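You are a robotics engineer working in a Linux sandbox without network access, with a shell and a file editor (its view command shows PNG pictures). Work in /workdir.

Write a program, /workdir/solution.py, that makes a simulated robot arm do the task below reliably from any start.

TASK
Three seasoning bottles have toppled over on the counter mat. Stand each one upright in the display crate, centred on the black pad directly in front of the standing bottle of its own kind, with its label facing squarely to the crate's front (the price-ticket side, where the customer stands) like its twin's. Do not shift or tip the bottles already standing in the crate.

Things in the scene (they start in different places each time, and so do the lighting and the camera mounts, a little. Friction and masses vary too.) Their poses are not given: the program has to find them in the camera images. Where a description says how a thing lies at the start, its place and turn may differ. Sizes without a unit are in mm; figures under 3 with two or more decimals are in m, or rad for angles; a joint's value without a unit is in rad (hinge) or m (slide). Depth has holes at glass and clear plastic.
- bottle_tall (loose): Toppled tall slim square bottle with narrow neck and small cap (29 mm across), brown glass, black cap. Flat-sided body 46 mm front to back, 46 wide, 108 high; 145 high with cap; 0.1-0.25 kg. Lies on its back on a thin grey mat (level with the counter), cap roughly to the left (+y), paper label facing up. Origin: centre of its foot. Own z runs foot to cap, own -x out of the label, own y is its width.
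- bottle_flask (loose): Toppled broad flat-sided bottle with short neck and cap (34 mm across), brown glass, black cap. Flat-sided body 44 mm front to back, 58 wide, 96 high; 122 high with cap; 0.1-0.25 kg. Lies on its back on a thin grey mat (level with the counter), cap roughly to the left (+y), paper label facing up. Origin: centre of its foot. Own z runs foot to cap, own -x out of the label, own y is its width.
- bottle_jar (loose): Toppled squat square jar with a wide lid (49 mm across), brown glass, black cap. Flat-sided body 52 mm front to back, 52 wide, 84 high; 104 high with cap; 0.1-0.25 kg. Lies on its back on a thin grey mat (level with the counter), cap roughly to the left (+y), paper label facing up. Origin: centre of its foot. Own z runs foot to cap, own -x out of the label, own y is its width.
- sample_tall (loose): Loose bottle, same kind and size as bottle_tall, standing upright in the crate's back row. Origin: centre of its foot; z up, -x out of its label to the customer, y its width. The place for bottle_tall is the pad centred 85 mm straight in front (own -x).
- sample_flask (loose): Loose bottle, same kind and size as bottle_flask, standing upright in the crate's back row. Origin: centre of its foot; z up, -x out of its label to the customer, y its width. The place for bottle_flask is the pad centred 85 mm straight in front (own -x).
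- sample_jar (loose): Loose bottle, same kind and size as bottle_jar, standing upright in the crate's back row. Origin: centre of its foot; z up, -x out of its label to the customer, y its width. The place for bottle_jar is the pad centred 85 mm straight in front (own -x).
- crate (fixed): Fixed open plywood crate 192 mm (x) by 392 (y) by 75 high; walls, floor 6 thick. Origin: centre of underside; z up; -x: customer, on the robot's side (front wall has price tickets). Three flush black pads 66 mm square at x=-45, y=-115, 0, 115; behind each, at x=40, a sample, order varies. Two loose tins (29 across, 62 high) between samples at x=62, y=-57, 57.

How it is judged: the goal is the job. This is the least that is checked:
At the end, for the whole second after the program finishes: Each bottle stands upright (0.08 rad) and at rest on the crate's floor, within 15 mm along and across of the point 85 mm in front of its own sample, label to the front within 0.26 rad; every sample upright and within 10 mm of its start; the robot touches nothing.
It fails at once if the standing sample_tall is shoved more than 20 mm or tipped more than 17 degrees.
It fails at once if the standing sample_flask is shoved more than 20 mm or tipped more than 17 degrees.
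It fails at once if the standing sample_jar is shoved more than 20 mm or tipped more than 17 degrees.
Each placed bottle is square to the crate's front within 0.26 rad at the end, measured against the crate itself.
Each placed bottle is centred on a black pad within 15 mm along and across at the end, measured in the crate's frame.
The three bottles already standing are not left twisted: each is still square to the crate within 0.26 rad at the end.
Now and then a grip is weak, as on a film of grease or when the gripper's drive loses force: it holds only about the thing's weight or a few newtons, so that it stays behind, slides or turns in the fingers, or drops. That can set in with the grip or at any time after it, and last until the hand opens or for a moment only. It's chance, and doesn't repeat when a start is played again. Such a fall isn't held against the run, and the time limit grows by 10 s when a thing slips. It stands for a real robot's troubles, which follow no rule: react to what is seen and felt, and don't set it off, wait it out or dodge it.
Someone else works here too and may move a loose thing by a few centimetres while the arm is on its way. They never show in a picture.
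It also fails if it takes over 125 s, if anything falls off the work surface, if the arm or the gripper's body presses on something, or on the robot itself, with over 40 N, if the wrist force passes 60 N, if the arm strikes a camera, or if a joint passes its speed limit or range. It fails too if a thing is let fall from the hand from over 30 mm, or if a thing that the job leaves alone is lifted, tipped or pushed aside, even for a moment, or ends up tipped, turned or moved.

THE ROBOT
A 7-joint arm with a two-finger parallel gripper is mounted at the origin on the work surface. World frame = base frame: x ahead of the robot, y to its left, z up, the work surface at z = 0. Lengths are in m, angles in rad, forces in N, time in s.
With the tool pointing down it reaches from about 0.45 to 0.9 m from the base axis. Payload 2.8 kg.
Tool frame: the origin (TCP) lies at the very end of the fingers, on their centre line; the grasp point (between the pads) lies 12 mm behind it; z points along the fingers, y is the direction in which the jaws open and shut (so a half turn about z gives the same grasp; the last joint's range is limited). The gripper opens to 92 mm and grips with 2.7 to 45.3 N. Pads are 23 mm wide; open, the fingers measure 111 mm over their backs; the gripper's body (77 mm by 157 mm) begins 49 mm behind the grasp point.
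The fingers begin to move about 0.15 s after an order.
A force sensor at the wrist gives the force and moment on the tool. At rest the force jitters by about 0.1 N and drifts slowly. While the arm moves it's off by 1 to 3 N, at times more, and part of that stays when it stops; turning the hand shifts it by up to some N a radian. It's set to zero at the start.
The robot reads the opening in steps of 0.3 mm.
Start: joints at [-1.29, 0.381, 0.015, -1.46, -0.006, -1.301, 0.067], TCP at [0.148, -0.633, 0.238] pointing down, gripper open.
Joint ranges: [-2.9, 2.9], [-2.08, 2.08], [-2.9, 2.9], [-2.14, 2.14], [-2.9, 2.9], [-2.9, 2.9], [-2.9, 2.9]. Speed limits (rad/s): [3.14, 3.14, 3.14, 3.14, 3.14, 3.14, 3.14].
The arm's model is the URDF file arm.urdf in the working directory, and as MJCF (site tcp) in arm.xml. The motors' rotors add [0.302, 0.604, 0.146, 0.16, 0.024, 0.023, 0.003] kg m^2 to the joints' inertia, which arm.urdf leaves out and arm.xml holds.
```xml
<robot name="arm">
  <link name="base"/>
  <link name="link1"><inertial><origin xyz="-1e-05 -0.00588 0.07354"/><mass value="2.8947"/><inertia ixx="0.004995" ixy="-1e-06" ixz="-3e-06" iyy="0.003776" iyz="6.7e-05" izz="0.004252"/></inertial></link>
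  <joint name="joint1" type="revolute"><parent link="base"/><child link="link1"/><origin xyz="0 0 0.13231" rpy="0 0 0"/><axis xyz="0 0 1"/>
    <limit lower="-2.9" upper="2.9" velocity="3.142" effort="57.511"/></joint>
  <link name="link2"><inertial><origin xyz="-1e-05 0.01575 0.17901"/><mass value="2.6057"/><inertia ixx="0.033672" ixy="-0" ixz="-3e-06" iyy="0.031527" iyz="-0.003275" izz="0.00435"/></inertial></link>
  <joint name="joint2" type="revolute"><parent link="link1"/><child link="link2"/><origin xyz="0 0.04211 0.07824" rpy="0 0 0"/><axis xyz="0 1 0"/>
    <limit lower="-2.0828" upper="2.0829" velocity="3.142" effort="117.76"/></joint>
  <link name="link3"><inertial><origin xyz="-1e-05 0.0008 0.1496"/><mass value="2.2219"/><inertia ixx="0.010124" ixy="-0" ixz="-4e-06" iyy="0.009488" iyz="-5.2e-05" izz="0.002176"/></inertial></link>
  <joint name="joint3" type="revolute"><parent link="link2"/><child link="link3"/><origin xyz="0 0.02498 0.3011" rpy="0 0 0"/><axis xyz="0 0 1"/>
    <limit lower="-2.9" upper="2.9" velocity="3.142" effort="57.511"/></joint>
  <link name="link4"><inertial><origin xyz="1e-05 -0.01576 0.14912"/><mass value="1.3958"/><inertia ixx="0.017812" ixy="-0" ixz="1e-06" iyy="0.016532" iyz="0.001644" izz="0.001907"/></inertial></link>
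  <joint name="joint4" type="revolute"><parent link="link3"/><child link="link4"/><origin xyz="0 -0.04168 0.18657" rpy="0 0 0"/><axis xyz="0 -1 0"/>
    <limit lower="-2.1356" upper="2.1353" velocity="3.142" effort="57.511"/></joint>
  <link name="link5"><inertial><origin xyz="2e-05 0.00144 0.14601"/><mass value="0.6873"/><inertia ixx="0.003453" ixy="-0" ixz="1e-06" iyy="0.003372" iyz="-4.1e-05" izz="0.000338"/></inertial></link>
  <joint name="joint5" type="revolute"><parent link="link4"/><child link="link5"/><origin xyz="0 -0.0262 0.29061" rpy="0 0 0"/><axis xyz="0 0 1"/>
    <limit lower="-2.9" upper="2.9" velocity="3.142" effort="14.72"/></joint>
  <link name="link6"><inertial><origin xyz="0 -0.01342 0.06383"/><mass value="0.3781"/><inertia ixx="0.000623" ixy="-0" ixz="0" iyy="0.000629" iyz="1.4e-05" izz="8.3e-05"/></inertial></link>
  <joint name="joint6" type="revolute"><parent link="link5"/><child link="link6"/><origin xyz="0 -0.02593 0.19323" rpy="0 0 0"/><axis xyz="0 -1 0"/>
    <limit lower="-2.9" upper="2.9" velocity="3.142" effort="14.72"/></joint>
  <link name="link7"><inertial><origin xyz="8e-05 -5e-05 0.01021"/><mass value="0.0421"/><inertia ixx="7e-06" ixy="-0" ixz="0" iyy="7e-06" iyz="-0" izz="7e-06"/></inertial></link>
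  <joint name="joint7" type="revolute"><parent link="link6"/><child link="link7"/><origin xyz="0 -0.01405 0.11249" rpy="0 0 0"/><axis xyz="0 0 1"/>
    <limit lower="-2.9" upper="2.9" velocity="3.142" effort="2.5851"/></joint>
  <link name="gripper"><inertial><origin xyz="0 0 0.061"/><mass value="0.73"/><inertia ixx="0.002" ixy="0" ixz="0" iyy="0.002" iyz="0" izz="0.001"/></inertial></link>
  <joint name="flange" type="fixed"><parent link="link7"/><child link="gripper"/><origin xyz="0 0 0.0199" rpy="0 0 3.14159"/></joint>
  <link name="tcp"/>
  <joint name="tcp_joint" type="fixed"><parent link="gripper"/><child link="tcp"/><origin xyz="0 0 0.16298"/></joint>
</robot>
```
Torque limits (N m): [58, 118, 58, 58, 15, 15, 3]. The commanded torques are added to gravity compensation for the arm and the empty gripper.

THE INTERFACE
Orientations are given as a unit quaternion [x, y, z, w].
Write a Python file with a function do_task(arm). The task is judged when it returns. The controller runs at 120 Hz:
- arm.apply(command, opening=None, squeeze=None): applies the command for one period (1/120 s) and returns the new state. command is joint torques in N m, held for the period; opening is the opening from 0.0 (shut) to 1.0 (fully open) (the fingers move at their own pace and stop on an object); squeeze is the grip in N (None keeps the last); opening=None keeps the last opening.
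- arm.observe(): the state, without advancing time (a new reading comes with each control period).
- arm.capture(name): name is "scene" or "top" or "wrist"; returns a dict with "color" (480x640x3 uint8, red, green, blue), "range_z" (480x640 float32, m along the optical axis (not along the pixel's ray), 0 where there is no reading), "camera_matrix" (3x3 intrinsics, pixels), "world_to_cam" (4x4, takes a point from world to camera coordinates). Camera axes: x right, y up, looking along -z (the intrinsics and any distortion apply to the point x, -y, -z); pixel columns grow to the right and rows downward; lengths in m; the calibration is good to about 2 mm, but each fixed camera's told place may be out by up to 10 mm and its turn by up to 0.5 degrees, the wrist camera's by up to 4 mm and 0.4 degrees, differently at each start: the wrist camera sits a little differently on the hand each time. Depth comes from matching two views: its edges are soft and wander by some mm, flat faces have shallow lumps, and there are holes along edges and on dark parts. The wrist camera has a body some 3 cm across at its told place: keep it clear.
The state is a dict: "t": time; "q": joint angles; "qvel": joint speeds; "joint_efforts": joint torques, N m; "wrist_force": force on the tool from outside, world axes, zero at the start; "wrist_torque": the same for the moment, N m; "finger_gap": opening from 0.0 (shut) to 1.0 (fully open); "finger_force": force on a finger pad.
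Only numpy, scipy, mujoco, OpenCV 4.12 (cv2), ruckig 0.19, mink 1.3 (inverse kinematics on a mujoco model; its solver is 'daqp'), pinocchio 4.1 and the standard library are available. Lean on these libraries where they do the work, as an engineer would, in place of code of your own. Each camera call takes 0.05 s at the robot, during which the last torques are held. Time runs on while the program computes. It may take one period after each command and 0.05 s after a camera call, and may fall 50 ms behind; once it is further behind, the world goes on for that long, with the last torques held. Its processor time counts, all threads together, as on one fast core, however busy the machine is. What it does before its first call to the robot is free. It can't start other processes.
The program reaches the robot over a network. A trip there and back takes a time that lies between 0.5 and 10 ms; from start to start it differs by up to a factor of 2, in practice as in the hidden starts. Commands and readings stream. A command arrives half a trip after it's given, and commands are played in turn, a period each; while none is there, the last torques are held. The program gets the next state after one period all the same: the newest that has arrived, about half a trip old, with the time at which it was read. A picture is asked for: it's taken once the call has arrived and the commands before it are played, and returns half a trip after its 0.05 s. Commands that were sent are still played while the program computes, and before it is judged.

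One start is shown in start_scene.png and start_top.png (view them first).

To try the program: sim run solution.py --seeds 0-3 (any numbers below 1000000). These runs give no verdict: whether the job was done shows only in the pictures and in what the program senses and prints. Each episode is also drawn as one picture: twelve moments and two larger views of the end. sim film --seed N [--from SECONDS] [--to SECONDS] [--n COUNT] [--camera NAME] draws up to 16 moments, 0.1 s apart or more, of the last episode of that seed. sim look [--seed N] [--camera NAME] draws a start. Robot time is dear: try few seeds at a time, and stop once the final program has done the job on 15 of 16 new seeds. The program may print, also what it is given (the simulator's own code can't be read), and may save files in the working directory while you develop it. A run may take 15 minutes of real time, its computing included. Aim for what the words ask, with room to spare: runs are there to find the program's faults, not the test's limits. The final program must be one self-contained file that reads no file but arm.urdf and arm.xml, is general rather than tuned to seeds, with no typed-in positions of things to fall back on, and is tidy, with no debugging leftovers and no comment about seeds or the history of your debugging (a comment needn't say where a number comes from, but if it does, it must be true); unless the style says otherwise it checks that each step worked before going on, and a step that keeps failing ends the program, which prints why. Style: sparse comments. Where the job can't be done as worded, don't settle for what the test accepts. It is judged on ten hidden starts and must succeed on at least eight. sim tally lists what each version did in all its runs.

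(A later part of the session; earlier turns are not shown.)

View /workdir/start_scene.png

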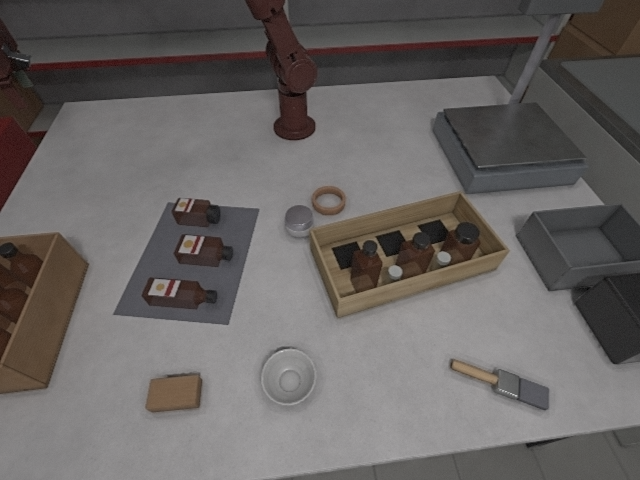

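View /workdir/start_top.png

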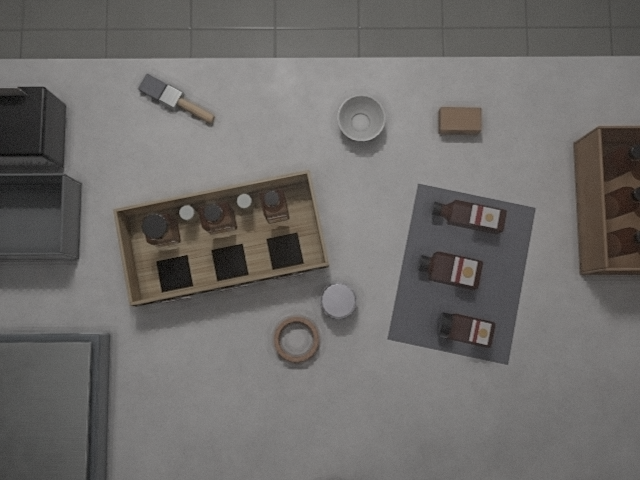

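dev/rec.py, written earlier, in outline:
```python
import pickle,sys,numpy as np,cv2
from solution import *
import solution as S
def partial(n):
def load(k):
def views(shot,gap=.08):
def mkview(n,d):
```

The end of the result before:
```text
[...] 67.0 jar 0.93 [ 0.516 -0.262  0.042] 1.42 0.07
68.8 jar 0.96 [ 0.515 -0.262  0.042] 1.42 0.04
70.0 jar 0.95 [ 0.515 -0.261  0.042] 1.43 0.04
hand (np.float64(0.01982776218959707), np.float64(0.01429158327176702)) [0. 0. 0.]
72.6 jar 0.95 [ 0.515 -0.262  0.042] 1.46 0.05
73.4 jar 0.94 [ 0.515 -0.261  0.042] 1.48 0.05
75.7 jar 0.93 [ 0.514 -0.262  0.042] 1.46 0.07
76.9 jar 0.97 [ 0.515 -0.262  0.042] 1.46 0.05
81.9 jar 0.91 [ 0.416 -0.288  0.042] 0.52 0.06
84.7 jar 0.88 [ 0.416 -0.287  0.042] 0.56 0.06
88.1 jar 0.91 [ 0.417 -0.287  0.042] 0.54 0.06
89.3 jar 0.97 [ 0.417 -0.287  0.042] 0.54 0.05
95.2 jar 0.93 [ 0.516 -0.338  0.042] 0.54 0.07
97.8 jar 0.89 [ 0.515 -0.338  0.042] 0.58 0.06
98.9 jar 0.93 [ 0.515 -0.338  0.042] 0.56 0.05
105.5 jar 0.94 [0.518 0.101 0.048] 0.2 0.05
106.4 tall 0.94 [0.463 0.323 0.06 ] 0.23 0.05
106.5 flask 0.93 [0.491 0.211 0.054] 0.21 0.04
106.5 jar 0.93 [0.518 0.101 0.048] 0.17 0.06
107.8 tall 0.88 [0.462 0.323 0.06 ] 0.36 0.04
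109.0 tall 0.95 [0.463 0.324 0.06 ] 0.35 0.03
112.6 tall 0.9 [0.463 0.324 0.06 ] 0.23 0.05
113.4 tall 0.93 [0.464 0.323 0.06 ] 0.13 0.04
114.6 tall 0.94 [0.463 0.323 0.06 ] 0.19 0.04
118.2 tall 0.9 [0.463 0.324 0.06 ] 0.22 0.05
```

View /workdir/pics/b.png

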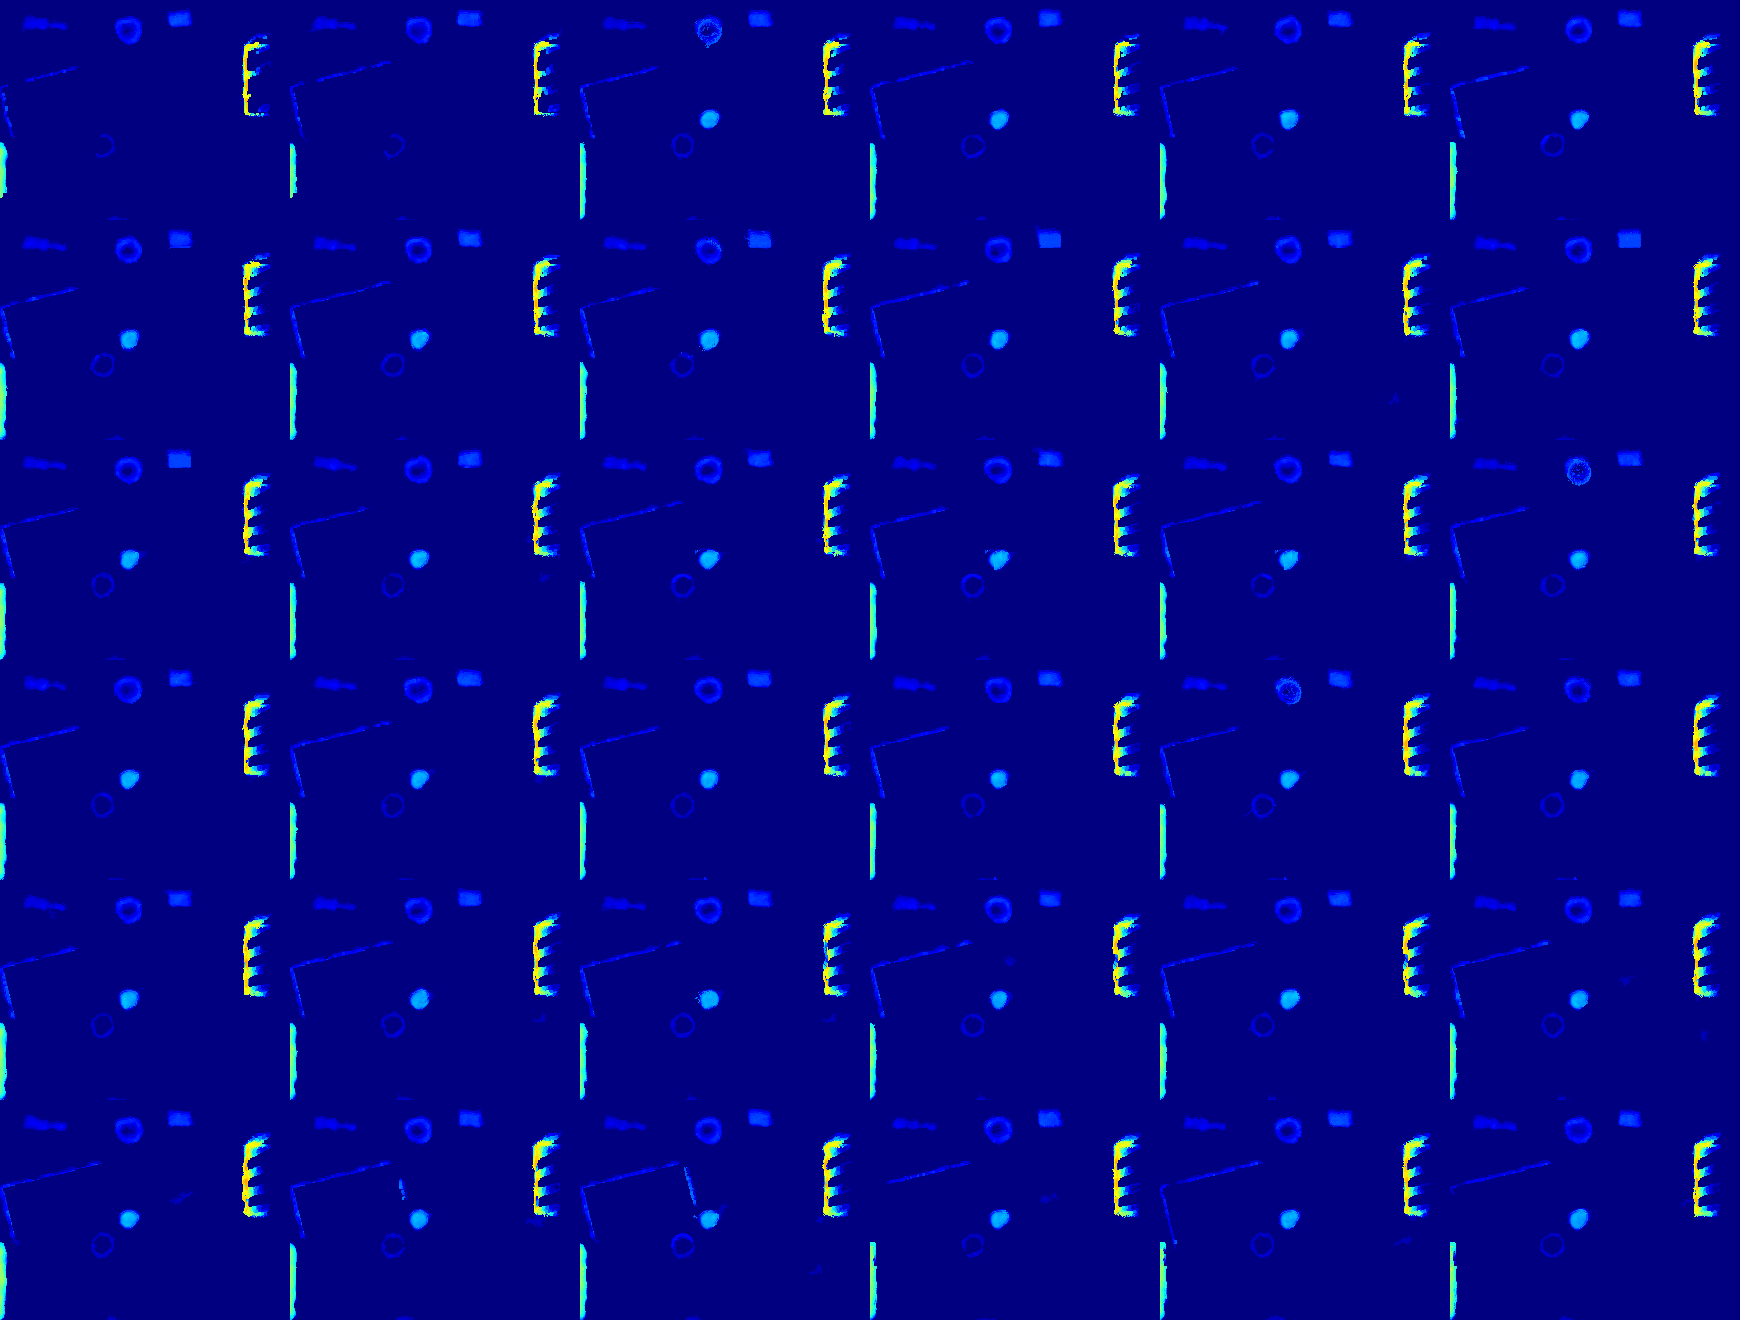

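```bash
cd /workdir; cat > dev/d6.py <<'E'
from rec import *
r=pickle.load(open(f'data/r{sys.argv[1]}.pkl','rb'));L=r['log'];a,b,st=float(sys.argv[2]),float(sys.argv[3]),int(sys.argv[4])
for x in L[(L[:,0]>a)&(L[:,0]<b)][::st]:
    A,B=KIN.tcp(x[1:8]),KIN.tcp(x[8:15]);print('%.2f'%x[0],(B[:3,3]*1000).round(1),((B-A)[:3,3]*1000).round(1),(rotvec(B[:3,:3]@A[:3,:3].T)*1000).round(),x[22:25].round(1),x[25:28].round(2),round(x[28]*92,1),round(x[29]))
E
python3 dev/d6.py 428 34.9 40.6 12;  python3 dev/d6.py 428 43.6 45 12; python3 dev/d6.py 428 49.4 56 18
```

```text
34.92 [ 637.3 -246.    24.8] [0.7 1.6 0.5] [ 1. -1.  1.] [ 0.7 -0.6 -0.6] [ 0.38 -0.1   0.  ] 84.0 0
35.02 [ 637.2 -246.2   24.8] [0.6 1.4 0.5] [ 1. -1.  1.] [ 0.6 -0.4 -0.8] [ 0.38 -0.11  0.02] 84.0 0
35.12 [ 636.9 -246.9   24.8] [0.4 0.7 0.5] [ 1. -1.  0.] [ 0.5 -0.8 -0.6] [ 0.37 -0.1   0.01] 83.6 0
35.22 [ 636.8 -247.4   24.9] [0.2 0.2 0.5] [ 1. -1. -1.] [ 0.5 -0.7 -0.8] [ 0.36 -0.1   0.02] 66.0 0
35.32 [ 636.7 -247.5   24.8] [0.1 0.1 0.5] [ 1. -1. -1.] [ 0.1 -0.7 -0.9] [ 0.37 -0.09 -0.  ] 58.0 42
35.42 [ 636.6 -247.5   24.8] [ 0.1  0.1 -0.2] [ 1. -1. -1.] [ 0.5 -0.7 -1.6] [ 0.44 -0.18  0.06] 58.0 42
35.52 [ 636.4 -247.8   28.7] [-0.2 -0.3 -2.1] [-1.  1.  1.] [-0.4 -0.1 -3. ] [ 0.58 -0.14  0.  ] 58.0 42
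35.62 [ 637.1 -248.7   39.1] [ 0.5 -1.2 -0.5] [-4.  2.  3.] [-0.1 -1.1 -2.3] [ 0.51 -0.14  0.02] 58.0 42
35.72 [ 637.1 -249.    45.2] [ 0.5 -1.6  0.8] [-6.  1.  4.] [ 0.5 -0.8 -1.2] [ 0.51 -0.11 -0.01] 58.0 42
35.82 [ 637.2 -249.    45.3] [ 0.5 -1.5  0.5] [-6.  1.  4.] [ 0.9 -0.7 -1.9] [ 0.54 -0.16  0.03] 58.0 42
35.92 [ 637.1 -249.    45.4] [ 0.5 -1.5  0.6] [-6.  1.  4.] [ 0.3 -0.2 -1.8] [ 0.53 -0.13 -0.  ] 58.0 42
36.17 [ 637.1 -249.    45.2] [ 0.4 -1.5  0.4] [-6.  1.  4.] [ 0.1 -0.5 -2.7] [ 0.56 -0.14  0.01] 58.0 42
36.27 [ 636.6 -248.1   47.4] [-0.  -0.6  0.1] [-1. -0.  1.] [ 0.7 -0.3 -2. ] [ 0.55 -0.14 -0.01] 58.0 42
36.37 [ 636.6 -247.8   49.8] [-0.1 -0.3  0. ] [ 0. -1. -0.] [ 0.9 -0.6 -1.4] [ 0.48 -0.17  0.04] 58.0 42
36.47 [ 636.5 -247.1   49.8] [-0.1  0.4 -0.2] [ 0. -0. -0.] [ 0.1 -0.5 -2.7] [ 0.62 -0.16  0.01] 58.0 42
36.57 [ 636.  -247.8   51.7] [-0.6 -0.2  0.7] [-2.  6.  1.] [-0.2  0.1 -2.5] [ 0.54 -0.14  0.  ] 58.0 42
36.67 [ 636.3 -248.9   55.2] [-0.4 -1.   1. ] [-4.  7.  5.] [-0.7  0.5 -2.5] [ 0.48 -0.12  0.01] 58.0 42
36.77 [ 636.7 -249.3   60.1] [ 0.2 -1.   0.8] [-4.  4.  8.] [-0.  -1.  -1.8] [ 0.35 -0.1   0.01] 58.0 42
36.87 [ 636.7 -249.3   64.7] [ 0.2 -0.4  0.2] [-2.  2.  9.] [-0.7  0.1 -1.5] [ 0.26 -0.07  0.  ] 58.0 42
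36.97 [ 636.6 -249.6   69. ] [ 0.2 -0.1  0.1] [-2.  1.  6.] [ 0.5 -0.6 -1.1] [ 0.15 -0.03  0.  ] 58.0 42
37.07 [ 636.7 -250.2   72.5] [ 0.4 -0.1  0. ] [-1. -0.  4.] [ 0.8 -1.7 -1.6] [ 0.05 -0.02  0.01] 58.0 42
37.17 [ 636.5 -250.8   75.4] [ 0.3 -0.   0.1] [-1. -1.  3.] [ 1.3  0.  -2.3] [-0.06  0.02  0.  ] 58.0 42
37.27 [ 636.2 -251.6   78.4] [ 0.1 -0.   1. ] [-1. -2.  2.] [ 1.6 -0.3 -1.3] [-0.15  0.04  0.  ] 58.0 42
37.37 [ 635.1 -254.5   78.9] [-0.8 -2.   0.3] [-5.  0. -1.] [ 1.7 -1.2  0.4] [-0.33  0.11  0.01] 58.0 42
37.47 [ 635.6 -254.5   78.8] [-0.2 -1.2  0.2] [-2. -2.  1.] [ 2.5 -1.7 -0.1] [-0.39  0.1  -0.  ] 58.0 42
37.57 [ 636.  -254.4   77.6] [ 0.4 -0.1  0.3] [-0. -1. -1.] [-0.1 -1.3 -1.1] [-0.54  0.16 -0.  ] 58.0 42
37.67 [ 635.9 -254.8   76. ] [0.5 0.1 0.2] [ 0.  1. -3.] [ 1.  -1.9 -1. ] [-0.62  0.17  0.  ] 58.0 42
37.77 [ 635.9 -255.1   75.5] [0.5 0.2 0.4] [ 1.  2. -4.] [ 0.3 -1.  -1.5] [-0.65  0.19 -0.  ] 58.0 42
37.87 [ 635.8 -255.2   75.5] [0.4 0.2 0.5] [ 0.  3. -5.] [-0.5 -0.6 -0.7] [-0.58  0.19  0.03] 58.0 42
37.97 [ 636.2 -254.3   75.5] [0.8 1.1 0.5] [ 0.  3. -3.] [ 0.1 -0.4 -1. ] [-0.58  0.18  0.02] 58.0 42
38.22 [ 633.8 -260.1   75.2] [-1.6 -4.7  0.2] [ -1.   3. -12.] [-0.9 -3.7 -1.6] [-0.82  0.28  0.05] 58.0 42
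38.32 [ 635.3 -256.    74.5] [-0.  -0.4  0.3] [ 1.  0. -3.] [-0.  -0.5 -0.7] [-0.63  0.19  0.01] 58.0 42
38.42 [ 635.7 -253.6   69.5] [0.9 3.8 1.2] [ 8. -3.  6.] [ 0.3  0.9 -1.1] [-0.55  0.14 -0.01] 58.0 42
38.52 [ 634.2 -258.    62.1] [-0.   1.5  0.8] [ 5. -1.  3.] [ 0.4 -0.8 -0.6] [-0.67  0.19  0.  ] 58.0 42
38.62 [ 633.6 -260.7   60.8] [-0.5 -0.7  1.3] [ 3. -2. -1.] [ 0.6 -1.5 -0.2] [-0.6   0.14 -0.02] 58.0 42
38.72 [ 633.9 -259.8   60.8] [-0.1  0.2  1.3] [ 3. -2.  0.] [ 0.8 -0.4 -0.6] [-0.56  0.14 -0.02] 58.0 42
38.82 [ 634.7 -257.9   60.8] [0.7 2.1 1.4] [ 3. -2.  3.] [ 0.1 -0.4 -0.8] [-0.57  0.16  0.  ] 58.0 42
38.92 [ 635.3 -258.    59. ] [1.3 2.  0.8] [ 2. -2.  1.] [-0.6 -1.2 -1.2] [-0.6   0.15 -0.02] 58.0 42
39.02 [ 634.5 -260.3   56.4] [ 0.5 -0.3  0.2] [ 1.  0. -3.] [ 0.4 -0.8 -1.2] [-0.62  0.18 -0.01] 58.0 42
39.12 [ 634.  -261.5   55.1] [-0.  -1.4  0.8] [ 1. -3. -2.] [-0.9 -1.4  2.7] [-0.08  0.07  0.14] 58.0 42
39.22 [ 634.1 -261.1   55.1] [0. 0. 0.] [-0.  0.  0.] [ 0.  -1.9  2.2] [-0.35  0.07  0.01] 58.0 42
39.32 [ 634.1 -261.2   55.1] [-0. -0.  0.] [-0. -0.  0.] [-0.2 -2.   2.3] [-0.33  0.05  0.01] 58.0 42
39.42 [ 634.1 -260.8   54.9] [ 0.   0.4 -0.2] [ 1.  2. -1.] [ 0.3 -0.8 -0.1] [-0.45  0.12 -0.01] 67.0 0
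39.52 [ 634.3 -260.3   54.9] [ 0.3  0.9 -0.1] [1. 1. 0.] [ 0.3 -0.7  0.1] [-0.42  0.11 -0.  ] 81.4 0
39.62 [ 634.5 -260.    55. ] [ 0.4  1.2 -0.1] [0. 1. 1.] [ 0.3 -0.6  0.4] [-0.42  0.11 -0.01] 83.6 0
39.72 [ 634.4 -260.3   55. ] [ 0.3  0.9 -0.1] [1. 1. 0.] [-0.2 -0.4  0.1] [-0.41  0.12  0.  ] 84.0 0
39.82 [ 633.6 -265.    57.6] [ 0.4 -0.8 -0.2] [ 1. -1. -3.] [-0.4  0.  -0.7] [-0.45  0.13 -0.01] 84.0 0
39.92 [ 631.  -274.9   67.4] [ 0.7 -0.4  0. ] [ 2. -4. -1.] [ 0.3 -0.8 -0.3] [-0.42  0.12 -0.  ] 84.0 0
40.02 [ 626.8 -288.6   80.3] [ 0.5 -0.1  0.2] [ 1. -3. -0.] [-0.7 -1.7  1. ] [-0.43  0.12  0.  ] 84.0 0
40.12 [ 622.6 -302.3   93. ] [0.3 0.1 0.2] [ 1. -2.  0.] [ 0.3 -0.9  0.1] [-0.4   0.11 -0.01] 84.0 0
40.22 [ 619.1 -313.4  101.9] [-0.5 -1.3  0.2] [ 0. -1. -1.] [-0.7 -1.7  0.7] [-0.46  0.14  0.01] 84.0 0
40.32 [ 619.3 -313.7  103.8] [ 0.5  0.8 -0.1] [ 1. -1.  2.] [ 0.1 -0.2  0.2] [-0.42  0.12  0.02] 84.0 0
40.48 [ 619.8 -313.   103.8] [ 0.9  1.5 -0.1] [ 1. -1.  3.] [ 0.5 -0.7  0.3] [-0.41  0.1  -0.01] 84.0 0
43.61 [ 634.5 -259.9   67.6] [0.1 0.2 0.6] [ 1. -1.  0.] [ 0.7 -0.5 -0.3] [ 0.   -0.01  0.  ] 84.0 0
43.71 [ 634.7 -259.3   67.6] [0.4 0.8 0.6] [ 1. -1.  1.] [ 0.  -0.8 -0.4] [-0.   -0.    0.01] 84.0 0
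43.81 [ 634.9 -259.    67.6] [0.6 1.1 0.6] [ 1. -1.  1.] [ 0.1 -0.5 -0.1] [-0.    0.01  0.01] 78.5 0
43.91 [ 634.6 -258.8   67.7] [0.3 1.3 0.7] [2. 0. 2.] [-0.2  0.1  0.2] [ 0.02 -0.05  0.  ] 58.0 42
44.01 [ 634.6 -258.8   67.7] [0.3 1.3 0.7] [2. 0. 2.] [ 0.2 -0.3 -0.4] [ 0.01 -0.02  0.01] 58.0 42
44.11 [ 634.5 -258.8   68.2] [ 0.2  1.2 -1.1] [2. 1. 2.] [ 0.4 -0.5 -2.5] [-0.  0.  0.] 58.3 13
44.21 [ 634.5 -259.    75.5] [ 0.   0.4 -1.7] [1. 2. 1.] [-0.3 -0.4 -2.1] [0.01 0.   0.  ] 58.3 11
44.31 [ 634.4 -259.2   84.7] [-0.2 -0.3 -0.5] [-0.  1. -0.] [ 0.1 -0.5 -1.1] [ 0.   -0.01  0.01] 58.3 11
44.41 [ 634.2 -259.    87.3] [-0.4 -0.3 -0.4] [-0.  1. -0.] [ 0.3 -0.6  0.8] [-0.02  0.01  0.01] 58.0 11
44.51 [ 634.2 -259.    87.2] [-0.4 -0.3 -0.4] [-0.  1. -0.] [ 0.3 -0.6  0.1] [-0.01 -0.01  0.  ] 58.0 11
44.77 [ 634.2 -259.    87.2] [-0.4 -0.3 -0.4] [-0.  1. -0.] [ 0.3 -0.6  0.1] [-0.   -0.01  0.  ] 58.0 11
44.87 [ 634.3 -259.    87.2] [-0.3 -0.3 -0.4] [-0.  1. -0.] [ 0.3 -0.6 -0. ] [ 0.   -0.01  0.  ] 58.0 11
44.97 [ 634.3 -259.    87.2] [-0.3 -0.3 -0.4] [-0.  1. -0.] [ 0.2 -0.7 -0.3] [-0.01 -0.   -0.  ] 58.6 0
49.41 [ 634.5 -259.9   87.1] [ 0.1  0.4 -0.6] [-0.  1.  2.] [ 0.7 -0.3 -1.7] [-0.   -0.01  0.  ] 58.3 42
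49.56 [ 634.6 -259.1   87.9] [ 0.4 -0.4  0.1] [-1. -0.  3.] [ 0.6 -1.8 -1.1] [-0.1  -0.02  0.  ] 58.3 42
49.71 [ 631.5 -241.9   88.4] [-0.3 -1.4  0.7] [-3.  1.  4.] [-0.6 -1.1 -1.6] [-0.05 -0.    0.01] 58.3 42
49.86 [ 628.4 -214.7   87.8] [-0.   0.3  0.1] [-1.  1. -2.] [-0.3 -1.8 -2.5] [0.01 0.01 0.  ] 58.3 42
50.01 [ 625.5 -189.7   87.7] [ 0.3  0.7 -0. ] [ 0.  0. -2.] [ 0.2 -0.4 -2.4] [ 0.01 -0.01  0.01] 58.3 42
50.16 [ 621.7 -168.5   87.7] [-0.4 -1.5 -0. ] [-0.  0. -4.] [ 0.9 -1.1 -1.5] [-0.   -0.    0.01] 58.3 42
50.31 [ 619.1 -144.4   87.7] [ 0.   0.1 -0. ] [-1.  0. -1.] [ 0.1 -0.2 -2.2] [-0. -0.  0.] 58.3 42
50.46 [ 616.3 -121.7   87.6] [ 0.4  1.1 -0.1] [ 0.  0. -0.] [ 0.3 -1.5  0.5] [-0.01 -0.    0.01] 58.3 42
50.61 [ 611.9 -103.7   88. ] [-0.3 -2.  -0. ] [-1.  0. -5.] [-0.3 -1.4 -1.3] [-0.11  0.    0.01] 58.3 42
50.76 [607.3 -80.4  92.4] [ 0.1  1.  -0. ] [-1.  0.  1.] [-0.2 -1.2 -2.9] [-0.01 -0.    0.01] 58.3 42
50.91 [601.3 -64.1 106.7] [-0.2  0.2  0.1] [ 0.  2. -0.] [-1.3 -0.6 -2.7] [-0.02  0.01  0.01] 58.3 42
51.06 [595.9 -51.3 125.6] [-0.2 -1.4 -0. ] [-1.  0. -0.] [-0.3 -1.5 -1.9] [-0.01 -0.01  0.02] 58.3 42
51.21 [590.1 -35.4 143.7] [-0.1 -0.3 -0.5] [-1. -1. -1.] [-0.3 -2.  -2. ] [-0.01 -0.    0.02] 58.3 42
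51.36 [583.5 -17.  157.9] [0.5 0.2 0.4] [-1. -1. -1.] [ 0.1 -2.1 -0.8] [-0.02 -0.    0.01] 58.3 42
51.51 [575.1   4.2 162.3] [0.5 0.4 0.2] [ 0. -1. -3.] [ 1.1 -1.4 -3. ] [0.04 0.01 0.01] 58.3 42
51.66 [569.4  14.8 162.7] [-0.8  0.3  0.1] [-1.  2.  9.] [-0.3 -1.9 -2.2] [-0.02  0.    0.02] 58.3 42
51.81 [566.4  19.6 163. ] [-0.7 -2.3  0.3] [-2.  1.  0.] [ 0.7 -2.8 -1.2] [-0.07 -0.    0.01] 58.3 42
51.96 [564.   31.  162.8] [0.2 0.7 0.1] [-1. -1.  4.] [ 0.3 -2.5 -1.4] [-0.01 -0.    0.01] 58.3 42
52.11 [560.2  40.8 162.6] [ 0.4  0.7 -0. ] [-0. -1.  4.] [-0.2 -1.7 -1.7] [-0.01  0.01  0.01] 58.3 42
52.26 [555.4  49.9 162.5] [ 0.3 -1.8  0.1] [-2. -1. -1.] [ 0.7 -2.2 -1.5] [-0.06 -0.    0.  ] 58.3 42
52.41 [549.4  66.5 160.8] [0.1 0.6 0.1] [-1. -0.  3.] [-1.4 -0.7 -2. ] [-0.01 -0.    0.01] 58.3 42
52.56 [543.   83.8 153.7] [0.7 0.4 0.4] [-1. -2.  2.] [ 0.2  0.1 -1.1] [-0.02  0.    0.01] 58.3 42
52.71 [534.1 101.5 137. ] [-1.3  1.1  0. ] [0. 4. 5.] [ 0.7 -1.4 -1. ] [0.04 0.06 0.02] 58.3 42
52.86 [529.4 115.2 116.7] [ 0.4 -0.9 -0. ] [-0. -0.  3.] [ 0.7 -1.4 -1.8] [-0.01 -0.    0.01] 58.3 42
53.01 [523.  133.5  99.9] [ 1.1 -0.2 -0. ] [-1. -3.  4.] [ 2.1 -0.8 -3.5] [-0.02 -0.01  0.01] 58.3 42
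53.16 [512.5 154.2  94.2] [-1.4  0.7  0. ] [-1.  5.  6.] [-0.8 -1.9 -1.4] [-0.01  0.05  0.02] 58.3 42
53.31 [506.  173.   93.7] [ 0. -0. -0.] [-1. -0.  5.] [ 1.3 -0.9 -1.9] [-0.    0.    0.01] 58.3 42
53.46 [498.2 192.6  93.7] [ 0.2 -0.1  0. ] [-1. -0.  4.] [ 0.5 -2.6 -0.8] [-0.01  0.01  0.01] 58.3 42
53.61 [490.7 210.9  93.5] [-0.6  1.7 -0.1] [0. 1. 7.] [-0.  -1.1 -1.8] [0.11 0.05 0.01] 58.3 42
53.76 [490.3 212.2  93.5] [ 0.3 -0.1 -0.2] [ 1. -0.  1.] [ 0.4 -1.9 -1.4] [-0.01  0.    0.02] 58.3 42
54.06 [490.3 212.   93.5] [ 0.2 -0.4 -0.2] [1. 0. 0.] [ 0.2 -1.8 -1.5] [-0.01  0.01  0.02] 58.3 42
54.21 [490.3 211.8  91.8] [ 0.2 -0.5  0.3] [-0. -0. -1.] [ 0.1 -0.9 -0.8] [-0.01  0.01  0.02] 58.3 42
54.36 [490.2 211.7  82.7] [ 0.1 -0.6  1.3] [-0. -2. -8.] [ 0.5 -1.2 -1.8] [-0.01  0.02  0.01] 58.3 42
54.51 [490.9 210.5  81. ] [ 0.8 -1.8  1.3] [  0.  -2. -10.] [ 0.3 -2.3 -1.6] [-0.05 -0.01  0.02] 58.3 42
54.66 [490.5 211.9  80. ] [ 0.4 -0.4  0.5] [ 1. -1. -6.] [ 0.2 -1.3 -1.7] [-0.02  0.02  0.01] 58.3 42
54.81 [489.2 213.9  77. ] [-0.9  1.7 -0.2] [-0.  0.  6.] [ 0.4 -1.2 -1.6] [-0.    0.01  0.02] 58.3 42
54.96 [490.3 211.5  74.3] [ 0.2 -0.7  0.1] [-1. -0.  0.] [ 0.6 -1.7 -1.4] [-0.01  0.    0.01] 58.3 42
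55.11 [490.8 211.   73.5] [-0. -0.  0.] [ 0.  0. -0.] [-0.1 -1.9  2. ] [-0.25  0.01 -0.01] 58.3 42
55.26 [490.8 211.1  73.4] [-0.   0.1 -0.1] [ 0. -0. -0.] [ 0.4 -1.5 -0.7] [ 0.   -0.01  0.01] 60.2 0
55.41 [490.5 211.5  73.4] [-0.3  0.5 -0.1] [0. 0. 1.] [ 0.3 -1.3 -0.3] [0.   0.   0.01] 82.0 0
55.56 [490.5 211.5  73.5] [-0.3  0.5 -0.3] [0. 1. 1.] [-0.1 -1.6 -0.7] [-0.01  0.02  0.  ] 84.0 0
55.71 [491.2 211.2  85.2] [ 0.4  0.1 -0.8] [ 0.  0. -0.] [-0.1 -2.5 -1.5] [-0.02  0.01  0.01] 84.0 0
55.86 [490.6 211.4 113.3] [ 0.   0.2 -0.3] [-1.  0.  1.] [ 0.6 -1.2 -0.4] [-0.01 -0.    0.01] 84.0 0
```

```bash
cd /workdir; cat > dev/d7.py <<'E'
from rec import *
r=pickle.load(open(f'data/r428.pkl','rb'));L=r['log']
for a,b in((37.6,39.15),(50.2,51.2)):
  for x in L[(L[:,0]>a)&(L[:,0]<b)][::3]:print('%.3f'%x[0],(x[1:8]*1000).round(1)[:3],((x[8:15]-x[1:8])*1000).round(1),x[15:22].round(3))
L=np.vstack([pickle.load(open(f'data/p2_{f}.pkl','rb'))[0] for f in('142',)])
m=KIN.model;d=mujoco.MjData(m)
from scipy.ndimage import gaussian_filter1d as g
ok=np.r_[np.diff(L[:,0])<.0095,False];ok=ndimage.minimum_filter1d(ok,21)
V=L[:,22:29];A=np.gradient(V,axis=0)*120;ID=[]
for x,a in zip(L,A):
    d.qpos[:]=x[15:22];d.qvel[:]=x[22:29];d.qacc[:]=a;mujoco.mj_inverse(m,d);ID.append(d.qfrc_inverse.copy())
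ID=np.array(ID)
for j in(0,1,2,3):
  for lag in range(0,6):
    k=ok&(ndimage.minimum_filter1d(abs(V[:,j]),7)>.01);y=np.roll(L[:,29+j],lag)[k];X=np.c_[ID[:,j],np.sign(V[:,j]),V[:,j]][k];c=np.linalg.lstsq(X,y,rcond=None)[0];print(j,lag,c,(X@c-y).std().round(3))
E
python3 dev/d7.py
```

```text
37.608 [-893.9  714.   431. ] [ 0.1 -0.5 -0.3 -0.2  1.1  1.3  0.9] [-0.58   0.518  0.351  0.234  0.672 -0.514 -0.419]
37.633 [-907.8  726.5  439.7] [ 0.5 -0.5 -0.6 -0.2  1.3  1.3  1.4] [-0.5    0.472  0.312  0.208  0.583 -0.463 -0.35 ]
37.658 [-919.7  737.8  447.4] [ 0.8 -0.6 -0.9 -0.2  1.5  1.3  2. ] [-0.424  0.418  0.272  0.184  0.496 -0.407 -0.288]
37.683 [-929.6  747.7  453.8] [ 0.9 -0.7 -1.  -0.2  1.6  1.2  2.5] [-0.355  0.36   0.23   0.157  0.41  -0.347 -0.234]
37.708 [-937.6  756.   459.2] [ 1.  -0.7 -1.  -0.2  1.8  1.1  2.9] [-0.285  0.297  0.188  0.128  0.33  -0.286 -0.184]
37.733 [-943.9  762.6  463.4] [ 1.  -0.7 -1.  -0.2  1.9  1.   3.2] [-0.218  0.23   0.145  0.1    0.25  -0.222 -0.139]
37.758 [-948.4  767.5  466.5] [ 0.9 -0.7 -1.1 -0.2  2.   0.9  3.5] [-0.153  0.162  0.1    0.069  0.173 -0.156 -0.095]
37.783 [-951.3  770.7  468.4] [ 0.8 -0.7 -1.  -0.2  2.   0.8  3.6] [-0.096  0.101  0.06   0.043  0.103 -0.097 -0.056]
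37.808 [-952.9  772.5  469.5] [ 0.7 -0.7 -1.  -0.1  2.1  0.8  3.8] [-0.052  0.052  0.029  0.012  0.056 -0.044 -0.024]
37.833 [-953.6  773.3  470. ] [ 0.8 -0.9 -1.3 -0.6  2.   1.3  4.4] [-0.003 -0.    -0.    -0.     0.     0.     0.001]
37.858 [-953.8  773.5  470.2] [ 1.1 -1.3 -1.5 -0.7  1.3  1.4  4.8] [ 0.     0.    -0.    -0.001  0.001 -0.001  0.001]
37.883 [-953.8  773.5  470.2] [ 1.3 -1.5 -1.3 -0.3  1.8  1.5  4.7] [ 0.     0.    -0.001 -0.    -0.     0.    -0.001]
37.908 [-953.8  773.5  470.2] [ 1.7 -1.4 -1.4 -0.6  1.5  1.4  4.6] [ 0.001  0.    -0.    -0.    -0.     0.001 -0.   ]
37.933 [-953.8  773.5  470.2] [ 2.1 -1.1 -1.4 -0.7  1.5  1.5  4.6] [-0.008  0.003 -0.     0.     0.     0.001  0.   ]
37.958 [-953.8  773.5  470.2] [ 2.4 -1.3 -1.4 -0.6  1.6  1.4  4.6] [-0.015 -0.001  0.     0.001  0.    -0.     0.   ]
37.983 [-953.8  773.5  470.2] [ 2.8 -1.4 -1.3 -0.4  1.7  1.5  4.7] [-0.023  0.001  0.    -0.    -0.    -0.    -0.   ]
38.008 [-953.8  773.5  470.2] [ 3.1 -1.3 -1.4 -0.6  1.6  1.4  4.6] [-0.032 -0.     0.    -0.     0.    -0.     0.   ]
38.083 [-953.8  773.5  470.2] [ 2.2 -1.4 -1.2 -0.5  1.8  1.4  4.5] [-0.044  0.     0.     0.    -0.    -0.    -0.001]
38.208 [-953.8  773.5  470.2] [-5.8 -1.3 -1.7 -0.5  1.4  1.4  4.4] [-0.003 -0.     0.     0.     0.001  0.     0.   ]
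38.233 [-953.8  773.5  470.2] [-5.8 -1.2 -1.8 -0.5  1.   1.5  4.9] [ 0.     0.    -0.    -0.     0.     0.001  0.   ]
38.258 [-953.8  773.5  470.1] [-4.7 -1.3 -1.2 -0.5  1.7  1.4  5. ] [ 0.057  0.01  -0.     0.     0.     0.    -0.019]
38.283 [-953.8  773.7  470.1] [-2.9 -1.2 -1.2 -0.4  1.7  1.3  4.1] [ 0.051  0.019  0.     0.     0.    -0.    -0.075]
38.308 [-953.7  774.1  469.9] [-1.2 -0.8 -1.  -0.5  2.2  0.7  1.8] [ 0.037  0.041 -0.    -0.     0.    -0.    -0.094]
38.333 [-953.5  774.9  469.4] [ 0.5 -0.2 -0.6 -0.4  2.8 -0.2 -0.5] [ 0.017  0.063  0.    -0.    -0.01  -0.    -0.082]
38.358 [-953.1  776.1  468.8] [ 1.9  0.3  0.2 -0.4  3.7 -1.5 -2.2] [ 0.02   0.072 -0.    -0.001 -0.027  0.015 -0.062]
38.383 [-952.7  777.7  467.9] [ 2.4  0.7  1.2 -0.5  5.  -3.  -3.5] [ 0.026  0.081 -0.    -0.    -0.016  0.019 -0.043]
38.408 [-952.2  779.6  466.9] [ 1.9  0.8  2.  -0.4  5.5 -3.9 -3.7] [-0.     0.08  -0.006  0.    -0.063  0.062 -0.03 ]
38.433 [-951.7  781.5  465.9] [ 1.2  0.9  2.3 -0.3  5.2 -4.3 -3.3] [ 0.     0.075 -0.041 -0.    -0.09   0.083 -0.023]
38.458 [-951.2  783.5  464.9] [ 0.7  0.8  2.2 -0.3  4.4 -4.2 -2.7] [-0.001  0.069 -0.045 -0.    -0.102  0.095 -0.02 ]
38.483 [-950.7  785.3  463.9] [ 0.1  0.7  2.1 -0.3  3.5 -3.9 -2.2] [ 0.     0.061 -0.037 -0.    -0.099  0.092 -0.016]
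38.508 [-950.3  786.8  463.1] [-0.5  0.5  2.  -0.3  2.5 -3.3 -1.7] [-0.     0.046 -0.028  0.    -0.084  0.083 -0.01 ]
38.533 [-950.   787.9  462.5] [-1.2  0.3  2.1 -0.3  1.7 -2.7 -1.2] [ 0.     0.029 -0.01   0.    -0.065  0.063  0.001]
38.558 [-949.8  788.6  462.1] [-2.   0.2  2.5 -0.3  0.9 -2.2 -0.8] [ 0.     0.01   0.    -0.001 -0.034  0.038 -0.   ]
38.583 [-949.7  788.9  462. ] [-2.9 -0.2  2.7 -0.3  1.2 -2.2 -0.6] [-0.001  0.     0.     0.    -0.     0.001  0.   ]
38.608 [-949.7  789.   461.9] [-3.7 -0.5  2.7 -0.1  1.4 -2.4 -0.6] [ 0.009 -0.    -0.    -0.    -0.    -0.001 -0.   ]
38.633 [-949.7  789.1  461.9] [-4.3 -0.4  2.6 -0.1  1.4 -2.4 -0.5] [-0.    -0.     0.     0.001 -0.     0.     0.   ]
38.658 [-949.7  789.1  461.9] [-4.3 -0.3  2.5 -0.3  1.  -2.4 -0.5] [-0.  0.  0. -0. -0. -0. -0.]
38.683 [-949.7  789.1  461.9] [-3.8 -0.3  2.7 -0.2  1.4 -2.4 -0.5] [ 0.028 -0.    -0.001  0.    -0.    -0.    -0.   ]
38.708 [-949.7  789.1  461.9] [-2.9 -0.5  2.8 -0.1  1.4 -2.4 -0.4] [ 0.026  0.     0.     0.     0.     0.    -0.   ]
38.733 [-949.7  789.1  461.9] [-2.2 -0.4  2.8 -0.2  1.4 -2.3 -0.5] [ 0.017  0.     0.    -0.    -0.    -0.     0.001]
38.758 [-949.7  789.1  461.9] [-1.4 -0.3  2.7 -0.3  1.3 -2.4 -0.5] [ 0.008  0.    -0.    -0.     0.001 -0.001 -0.001]
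38.783 [-949.7  789.1  461.9] [-0.6 -0.3  2.7 -0.2  1.3 -2.3 -0.4] [ 0.001 -0.     0.    -0.     0.    -0.    -0.   ]
38.808 [-949.7  789.2  461.9] [ 0.1 -0.6  2.8 -0.1  1.5 -2.4 -0.4] [ 0.     0.    -0.     0.    -0.     0.007 -0.   ]
38.833 [-949.7  789.4  461.9] [ 0.8 -0.7  2.7 -0.1  1.4 -2.1 -0.3] [-0.     0.01   0.001 -0.     0.     0.026 -0.001]
38.858 [-949.7  789.7  461.9] [ 1.6 -0.6  2.6 -0.1  1.6 -1.5 -0.1] [-0.     0.02  -0.011  0.    -0.     0.038 -0.   ]
38.883 [-949.6  790.1  461.8] [ 1.7 -0.4  2.8 -0.1  2.  -0.7  0.1] [ 0.     0.027 -0.    -0.     0.001  0.031  0.   ]
38.908 [-949.6  790.6  461.8] [ 1.4 -0.1  2.4  0.1  1.7 -0.3  0.4] [-0.     0.028 -0.029  0.    -0.007  0.044  0.   ]
38.933 [-949.6  791.2  461.7] [ 1.1 -0.   1.5  0.1  1.6  0.4  0.8] [ 0.001  0.027 -0.037 -0.    -0.009  0.036  0.001]
38.958 [-949.5  791.8  461.6] [0.8 0.1 0.8 0.2 1.4 0.7 1.2] [-0.     0.029 -0.026  0.    -0.012  0.032  0.   ]
38.983 [-949.5  792.4  461.6] [0.4 0.1 0.4 0.3 1.2 0.9 1.6] [ 0.     0.026 -0.015  0.    -0.011  0.024  0.   ]
39.008 [-949.4  793.1  461.5] [-0.2  0.1  0.2  0.4  1.1  0.9  1.8] [ 0.     0.026 -0.004 -0.    -0.009  0.019 -0.019]
39.033 [-949.4  793.7  461.4] [-0.8  0.1  0.3  0.5  1.1  0.7  1.5] [ 0.     0.025 -0.    -0.    -0.002  0.014 -0.028]
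39.058 [-949.3  794.4  461.3] [-1.5  0.1  0.3  0.5  1.3  0.5  1. ] [ 0.     0.024 -0.     0.     0.     0.01  -0.027]
39.083 [-949.3  795.   461.3] [-2.1  0.1  0.4  0.6  1.4  0.2  0.7] [ 0.006  0.024  0.    -0.001  0.     0.008 -0.024]
39.108 [-949.2  795.7  461.2] [-2.7 -0.   0.5  0.8  1.9 -0.5 -0.8] [-0.001  0.022  0.     0.     0.     0.    -0.089]
39.133 [-949.2  796.3  461.1] [-2.6 -0.5  0.5  1.   2.  -1.4 -3.3] [-0.     0.002 -0.     0.     0.001 -0.011 -0.072]
50.208 [-174.7  494.8  -18.2] [-2.1  0.2 -0.4  0.2 -0.9 -0.2  2.8] [ 0.324 -0.079 -0.122 -0.135  0.043  0.054  0.633]
50.233 [-167.   492.8  -20.8] [-1.4  0.2 -0.7  0.2 -1.  -0.3  2.9] [ 0.332 -0.078 -0.111 -0.13   0.052  0.052  0.638]
50.258 [-159.3  490.9  -23.5] [-0.6  0.3 -0.7  0.2 -1.  -0.4  2.8] [ 0.332 -0.077 -0.102 -0.127  0.057  0.05   0.647]
50.283 [-151.6  489.   -26.3] [ 0.2  0.2 -0.6  0.2 -1.  -0.3  2.3] [ 0.321 -0.074 -0.105 -0.125  0.054  0.05   0.656]
50.308 [-143.9  487.1  -29. ] [ 0.9  0.2 -0.4  0.2 -1.  -0.3  2. ] [ 0.31  -0.072 -0.104 -0.122  0.055  0.049  0.669]
50.333 [-136.1  485.3  -31.8] [ 1.7  0.2 -0.3  0.2 -1.  -0.2  2. ] [ 0.299 -0.071 -0.105 -0.119  0.056  0.049  0.677]
50.358 [-128.4  483.5  -34.7] [ 2.6  0.2 -0.2  0.2 -1.  -0.2  2.2] [ 0.285 -0.069 -0.108 -0.117  0.056  0.047  0.683]
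50.383 [-120.6  481.8  -37.5] [ 3.1  0.2  0.2  0.2 -0.9 -0.2  2.2] [ 0.304 -0.071 -0.078 -0.118  0.059  0.043  0.686]
50.408 [-112.8  480.1  -40.4] [ 2.5  0.1  1.   0.2 -0.5 -0.2  2.2] [ 0.277 -0.07  -0.086 -0.114  0.066  0.041  0.692]
50.433 [-105.   478.4  -43.3] [ 1.5  0.   1.5  0.1 -0.4 -0.1  2.3] [ 0.272 -0.067 -0.103 -0.112  0.061  0.042  0.697]
50.458 [-97.1 476.8 -46.3] [ 0.6  0.1  1.5  0.1 -0.5 -0.1  2.3] [ 0.277 -0.065 -0.12  -0.111  0.056  0.042  0.698]
50.483 [-89.3 475.2 -49.2] [-0.2  0.1  1.2  0.1 -0.5 -0.1  2.2] [ 0.291 -0.065 -0.126 -0.108  0.055  0.04   0.701]
50.508 [-81.4 473.5 -52.2] [-0.9  0.1  1.   0.1 -0.5 -0.2  2.2] [ 0.302 -0.064 -0.127 -0.109  0.056  0.039  0.704]
50.533 [-73.5 471.9 -55.2] [-1.5  0.1  0.7  0.1 -0.6 -0.2  2.1] [ 0.316 -0.065 -0.125 -0.109  0.057  0.038  0.707]
50.558 [-65.7 470.2 -58.2] [-2.2  0.1  0.5  0.1 -0.6 -0.3  2.1] [ 0.328 -0.067 -0.125 -0.109  0.056  0.037  0.709]
50.583 [-57.8 468.4 -61.3] [-2.8  0.1  0.4  0.1 -0.6 -0.3  2.1] [ 0.34  -0.07  -0.124 -0.108  0.056  0.034  0.712]
50.608 [-49.9 466.6 -64.3] [-2.8  0.2 -0.2  0.2 -0.8 -0.2  2.3] [ 0.328 -0.071 -0.145 -0.107  0.049  0.034  0.71 ]
50.633 [-41.9 464.6 -67.4] [-2.1  0.3 -0.7  0.2 -1.  -0.2  3.1] [ 0.342 -0.08  -0.135 -0.106  0.049  0.022  0.702]
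50.658 [-34.  462.5 -70.5] [-1.3  0.3 -0.8  0.2 -1.  -0.3  4.1] [ 0.346 -0.089 -0.122 -0.102  0.052  0.001  0.688]
50.683 [-26.1 460.1 -73.6] [-0.4  0.3 -0.7  0.3 -1.  -0.5  4.7] [ 0.338 -0.1   -0.116 -0.099  0.054  0.     0.67 ]
50.708 [-18.3 457.4 -76.7] [ 0.4  0.3 -0.6  0.3 -1.  -0.4  3.6] [ 0.322 -0.112 -0.117 -0.093  0.051 -0.015  0.665]
50.733 [-10.5 454.4 -79.7] [ 1.4  0.3 -0.6  0.3 -1.  -0.3  2.4] [ 0.303 -0.125 -0.116 -0.085  0.046 -0.038  0.66 ]
50.758 [ -2.9 451.1 -82.8] [ 2.5  0.3 -0.5  0.3 -1.  -0.3  1.5] [ 0.281 -0.139 -0.117 -0.076  0.043 -0.061  0.656]
50.783 [  4.6 447.3 -85.7] [ 3.3  0.3 -0.   0.2 -0.9 -0.4  0.8] [ 0.293 -0.157 -0.071 -0.068  0.045 -0.087  0.645]
50.808 [ 11.8 443.3 -88.6] [ 2.7  0.2  1.   0.2 -0.4 -0.6 -0.8] [ 0.251 -0.169 -0.078 -0.053  0.046 -0.11   0.634]
50.833 [ 18.8 439.  -91.4] [ 1.7  0.1  1.5  0.2 -0.2 -0.6 -2.7] [ 0.234 -0.177 -0.093 -0.041  0.036 -0.128  0.628]
50.858 [ 25.6 434.4 -94.1] [ 0.7  0.1  1.6  0.2 -0.3 -0.8 -2.1] [ 0.228 -0.185 -0.107 -0.03   0.025 -0.143  0.622]
50.883 [ 32.1 429.7 -96.7] [ 0.   0.1  1.3  0.2 -0.3 -1.  -0.6] [ 0.229 -0.189 -0.113 -0.015  0.02  -0.155  0.592]
50.908 [ 38.3 424.8 -99.1] [-0.5  0.1  0.9  0.5 -0.4 -1.9  1. ] [ 0.231 -0.19  -0.112 -0.     0.018 -0.169  0.554]
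50.933 [  44.4  419.9 -101.5] [-0.8  0.1  0.5  0.7 -0.5 -2.7  2.3] [ 0.233 -0.198 -0.105  0.     0.006 -0.165  0.516]
50.958 [  50.4  414.9 -103.8] [-1.   0.1  0.2  0.7 -0.8 -3.1  2.5] [ 0.236 -0.199 -0.096  0.     0.001 -0.161  0.497]
50.983 [  56.2  409.8 -106. ] [-1.2  0.1 -0.   0.5 -1.1 -3.2  1.5] [ 0.236 -0.203 -0.091 -0.001  0.    -0.176  0.486]
51.008 [  61.9  404.8 -108.1] [-1.3  0.  -0.2  0.3 -1.3 -2.4  0.6] [ 0.238 -0.201 -0.084 -0.    -0.    -0.167  0.491]
51.033 [  67.6  399.7 -110.2] [-1.4 -0.  -0.2  0.  -1.5 -1.2 -0.2] [ 0.24  -0.202 -0.079 -0.001 -0.    -0.156  0.5  ]
51.058 [  73.3  394.7 -112.2] [-1.5 -0.1 -0.1 -0.4 -1.5  0.1 -0.8] [ 0.243 -0.201 -0.075 -0.     0.001 -0.164  0.515]
51.083 [  78.9  389.6 -114.1] [-1.6 -0.2 -0.  -0.7 -1.7  1.1 -1.3] [ 0.248 -0.201 -0.071 -0.    -0.    -0.171  0.527]
51.108 [  84.6  384.6 -116. ] [-1.7 -0.2  0.1 -1.  -1.7  1.9 -1.6] [ 0.254 -0.199 -0.071  0.     0.    -0.179  0.543]
51.133 [  90.4  379.7 -117.9] [-1.4 -0.2 -0.2 -1.3 -1.8  2.6 -1.6] [ 0.247 -0.196 -0.083 -0.001  0.    -0.182  0.558]
51.158 [  96.2  374.7 -119.8] [-0.8 -0.2 -0.3 -1.5 -1.7  2.8 -0.2] [ 0.256 -0.193 -0.073  0.    -0.    -0.186  0.568]
51.183 [ 102.2  369.9 -121.6] [-0.2 -0.2 -0.2 -1.6 -1.6  2.7  1.2] [ 0.258 -0.191 -0.066 -0.    -0.001 -0.188  0.565]
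0 0 [0.921 1.267 1.399] 0.873
0 1 [0.942 1.23  1.586] 0.776
0 2 [0.936 1.195 1.767] 0.765
0 3 [0.918 1.16  1.943] 0.792
0 4 [0.901 1.126 2.115] 0.807
0 5 [0.884 1.092 2.286] 0.814
1 0 [1.071 3.495 0.849] 0.345
1 1 [1.073 3.464 1.292] 0.321
1 2 [1.063 3.428 1.773] 0.329
1 3 [1.048 3.39  2.27 ] 0.344
1 4 [1.028 3.35  2.781] 0.361
1 5 [1.003 3.307 3.304] 0.384
2 0 [0.795 1.257 1.099] 0.581
2 1 [0.832 1.238 1.378] 0.516
2 2 [0.838 1.216 1.66 ] 0.512
2 3 [0.828 1.194 1.929] 0.535
2 4 [0.819 1.173 2.187] 0.555
2 5 [0.808 1.153 2.437] 0.57
3 0 [0.982 1.957 1.051] 0.107
3 1 [0.995 1.953 1.119] 0.084
3 2 [0.971 1.947 1.233] 0.099
3 3 [0.945 1.941 1.345] 0.113
3 4 [0.92  1.934 1.456] 0.119
3 5 [0.881 1.923 1.596] 0.132
```

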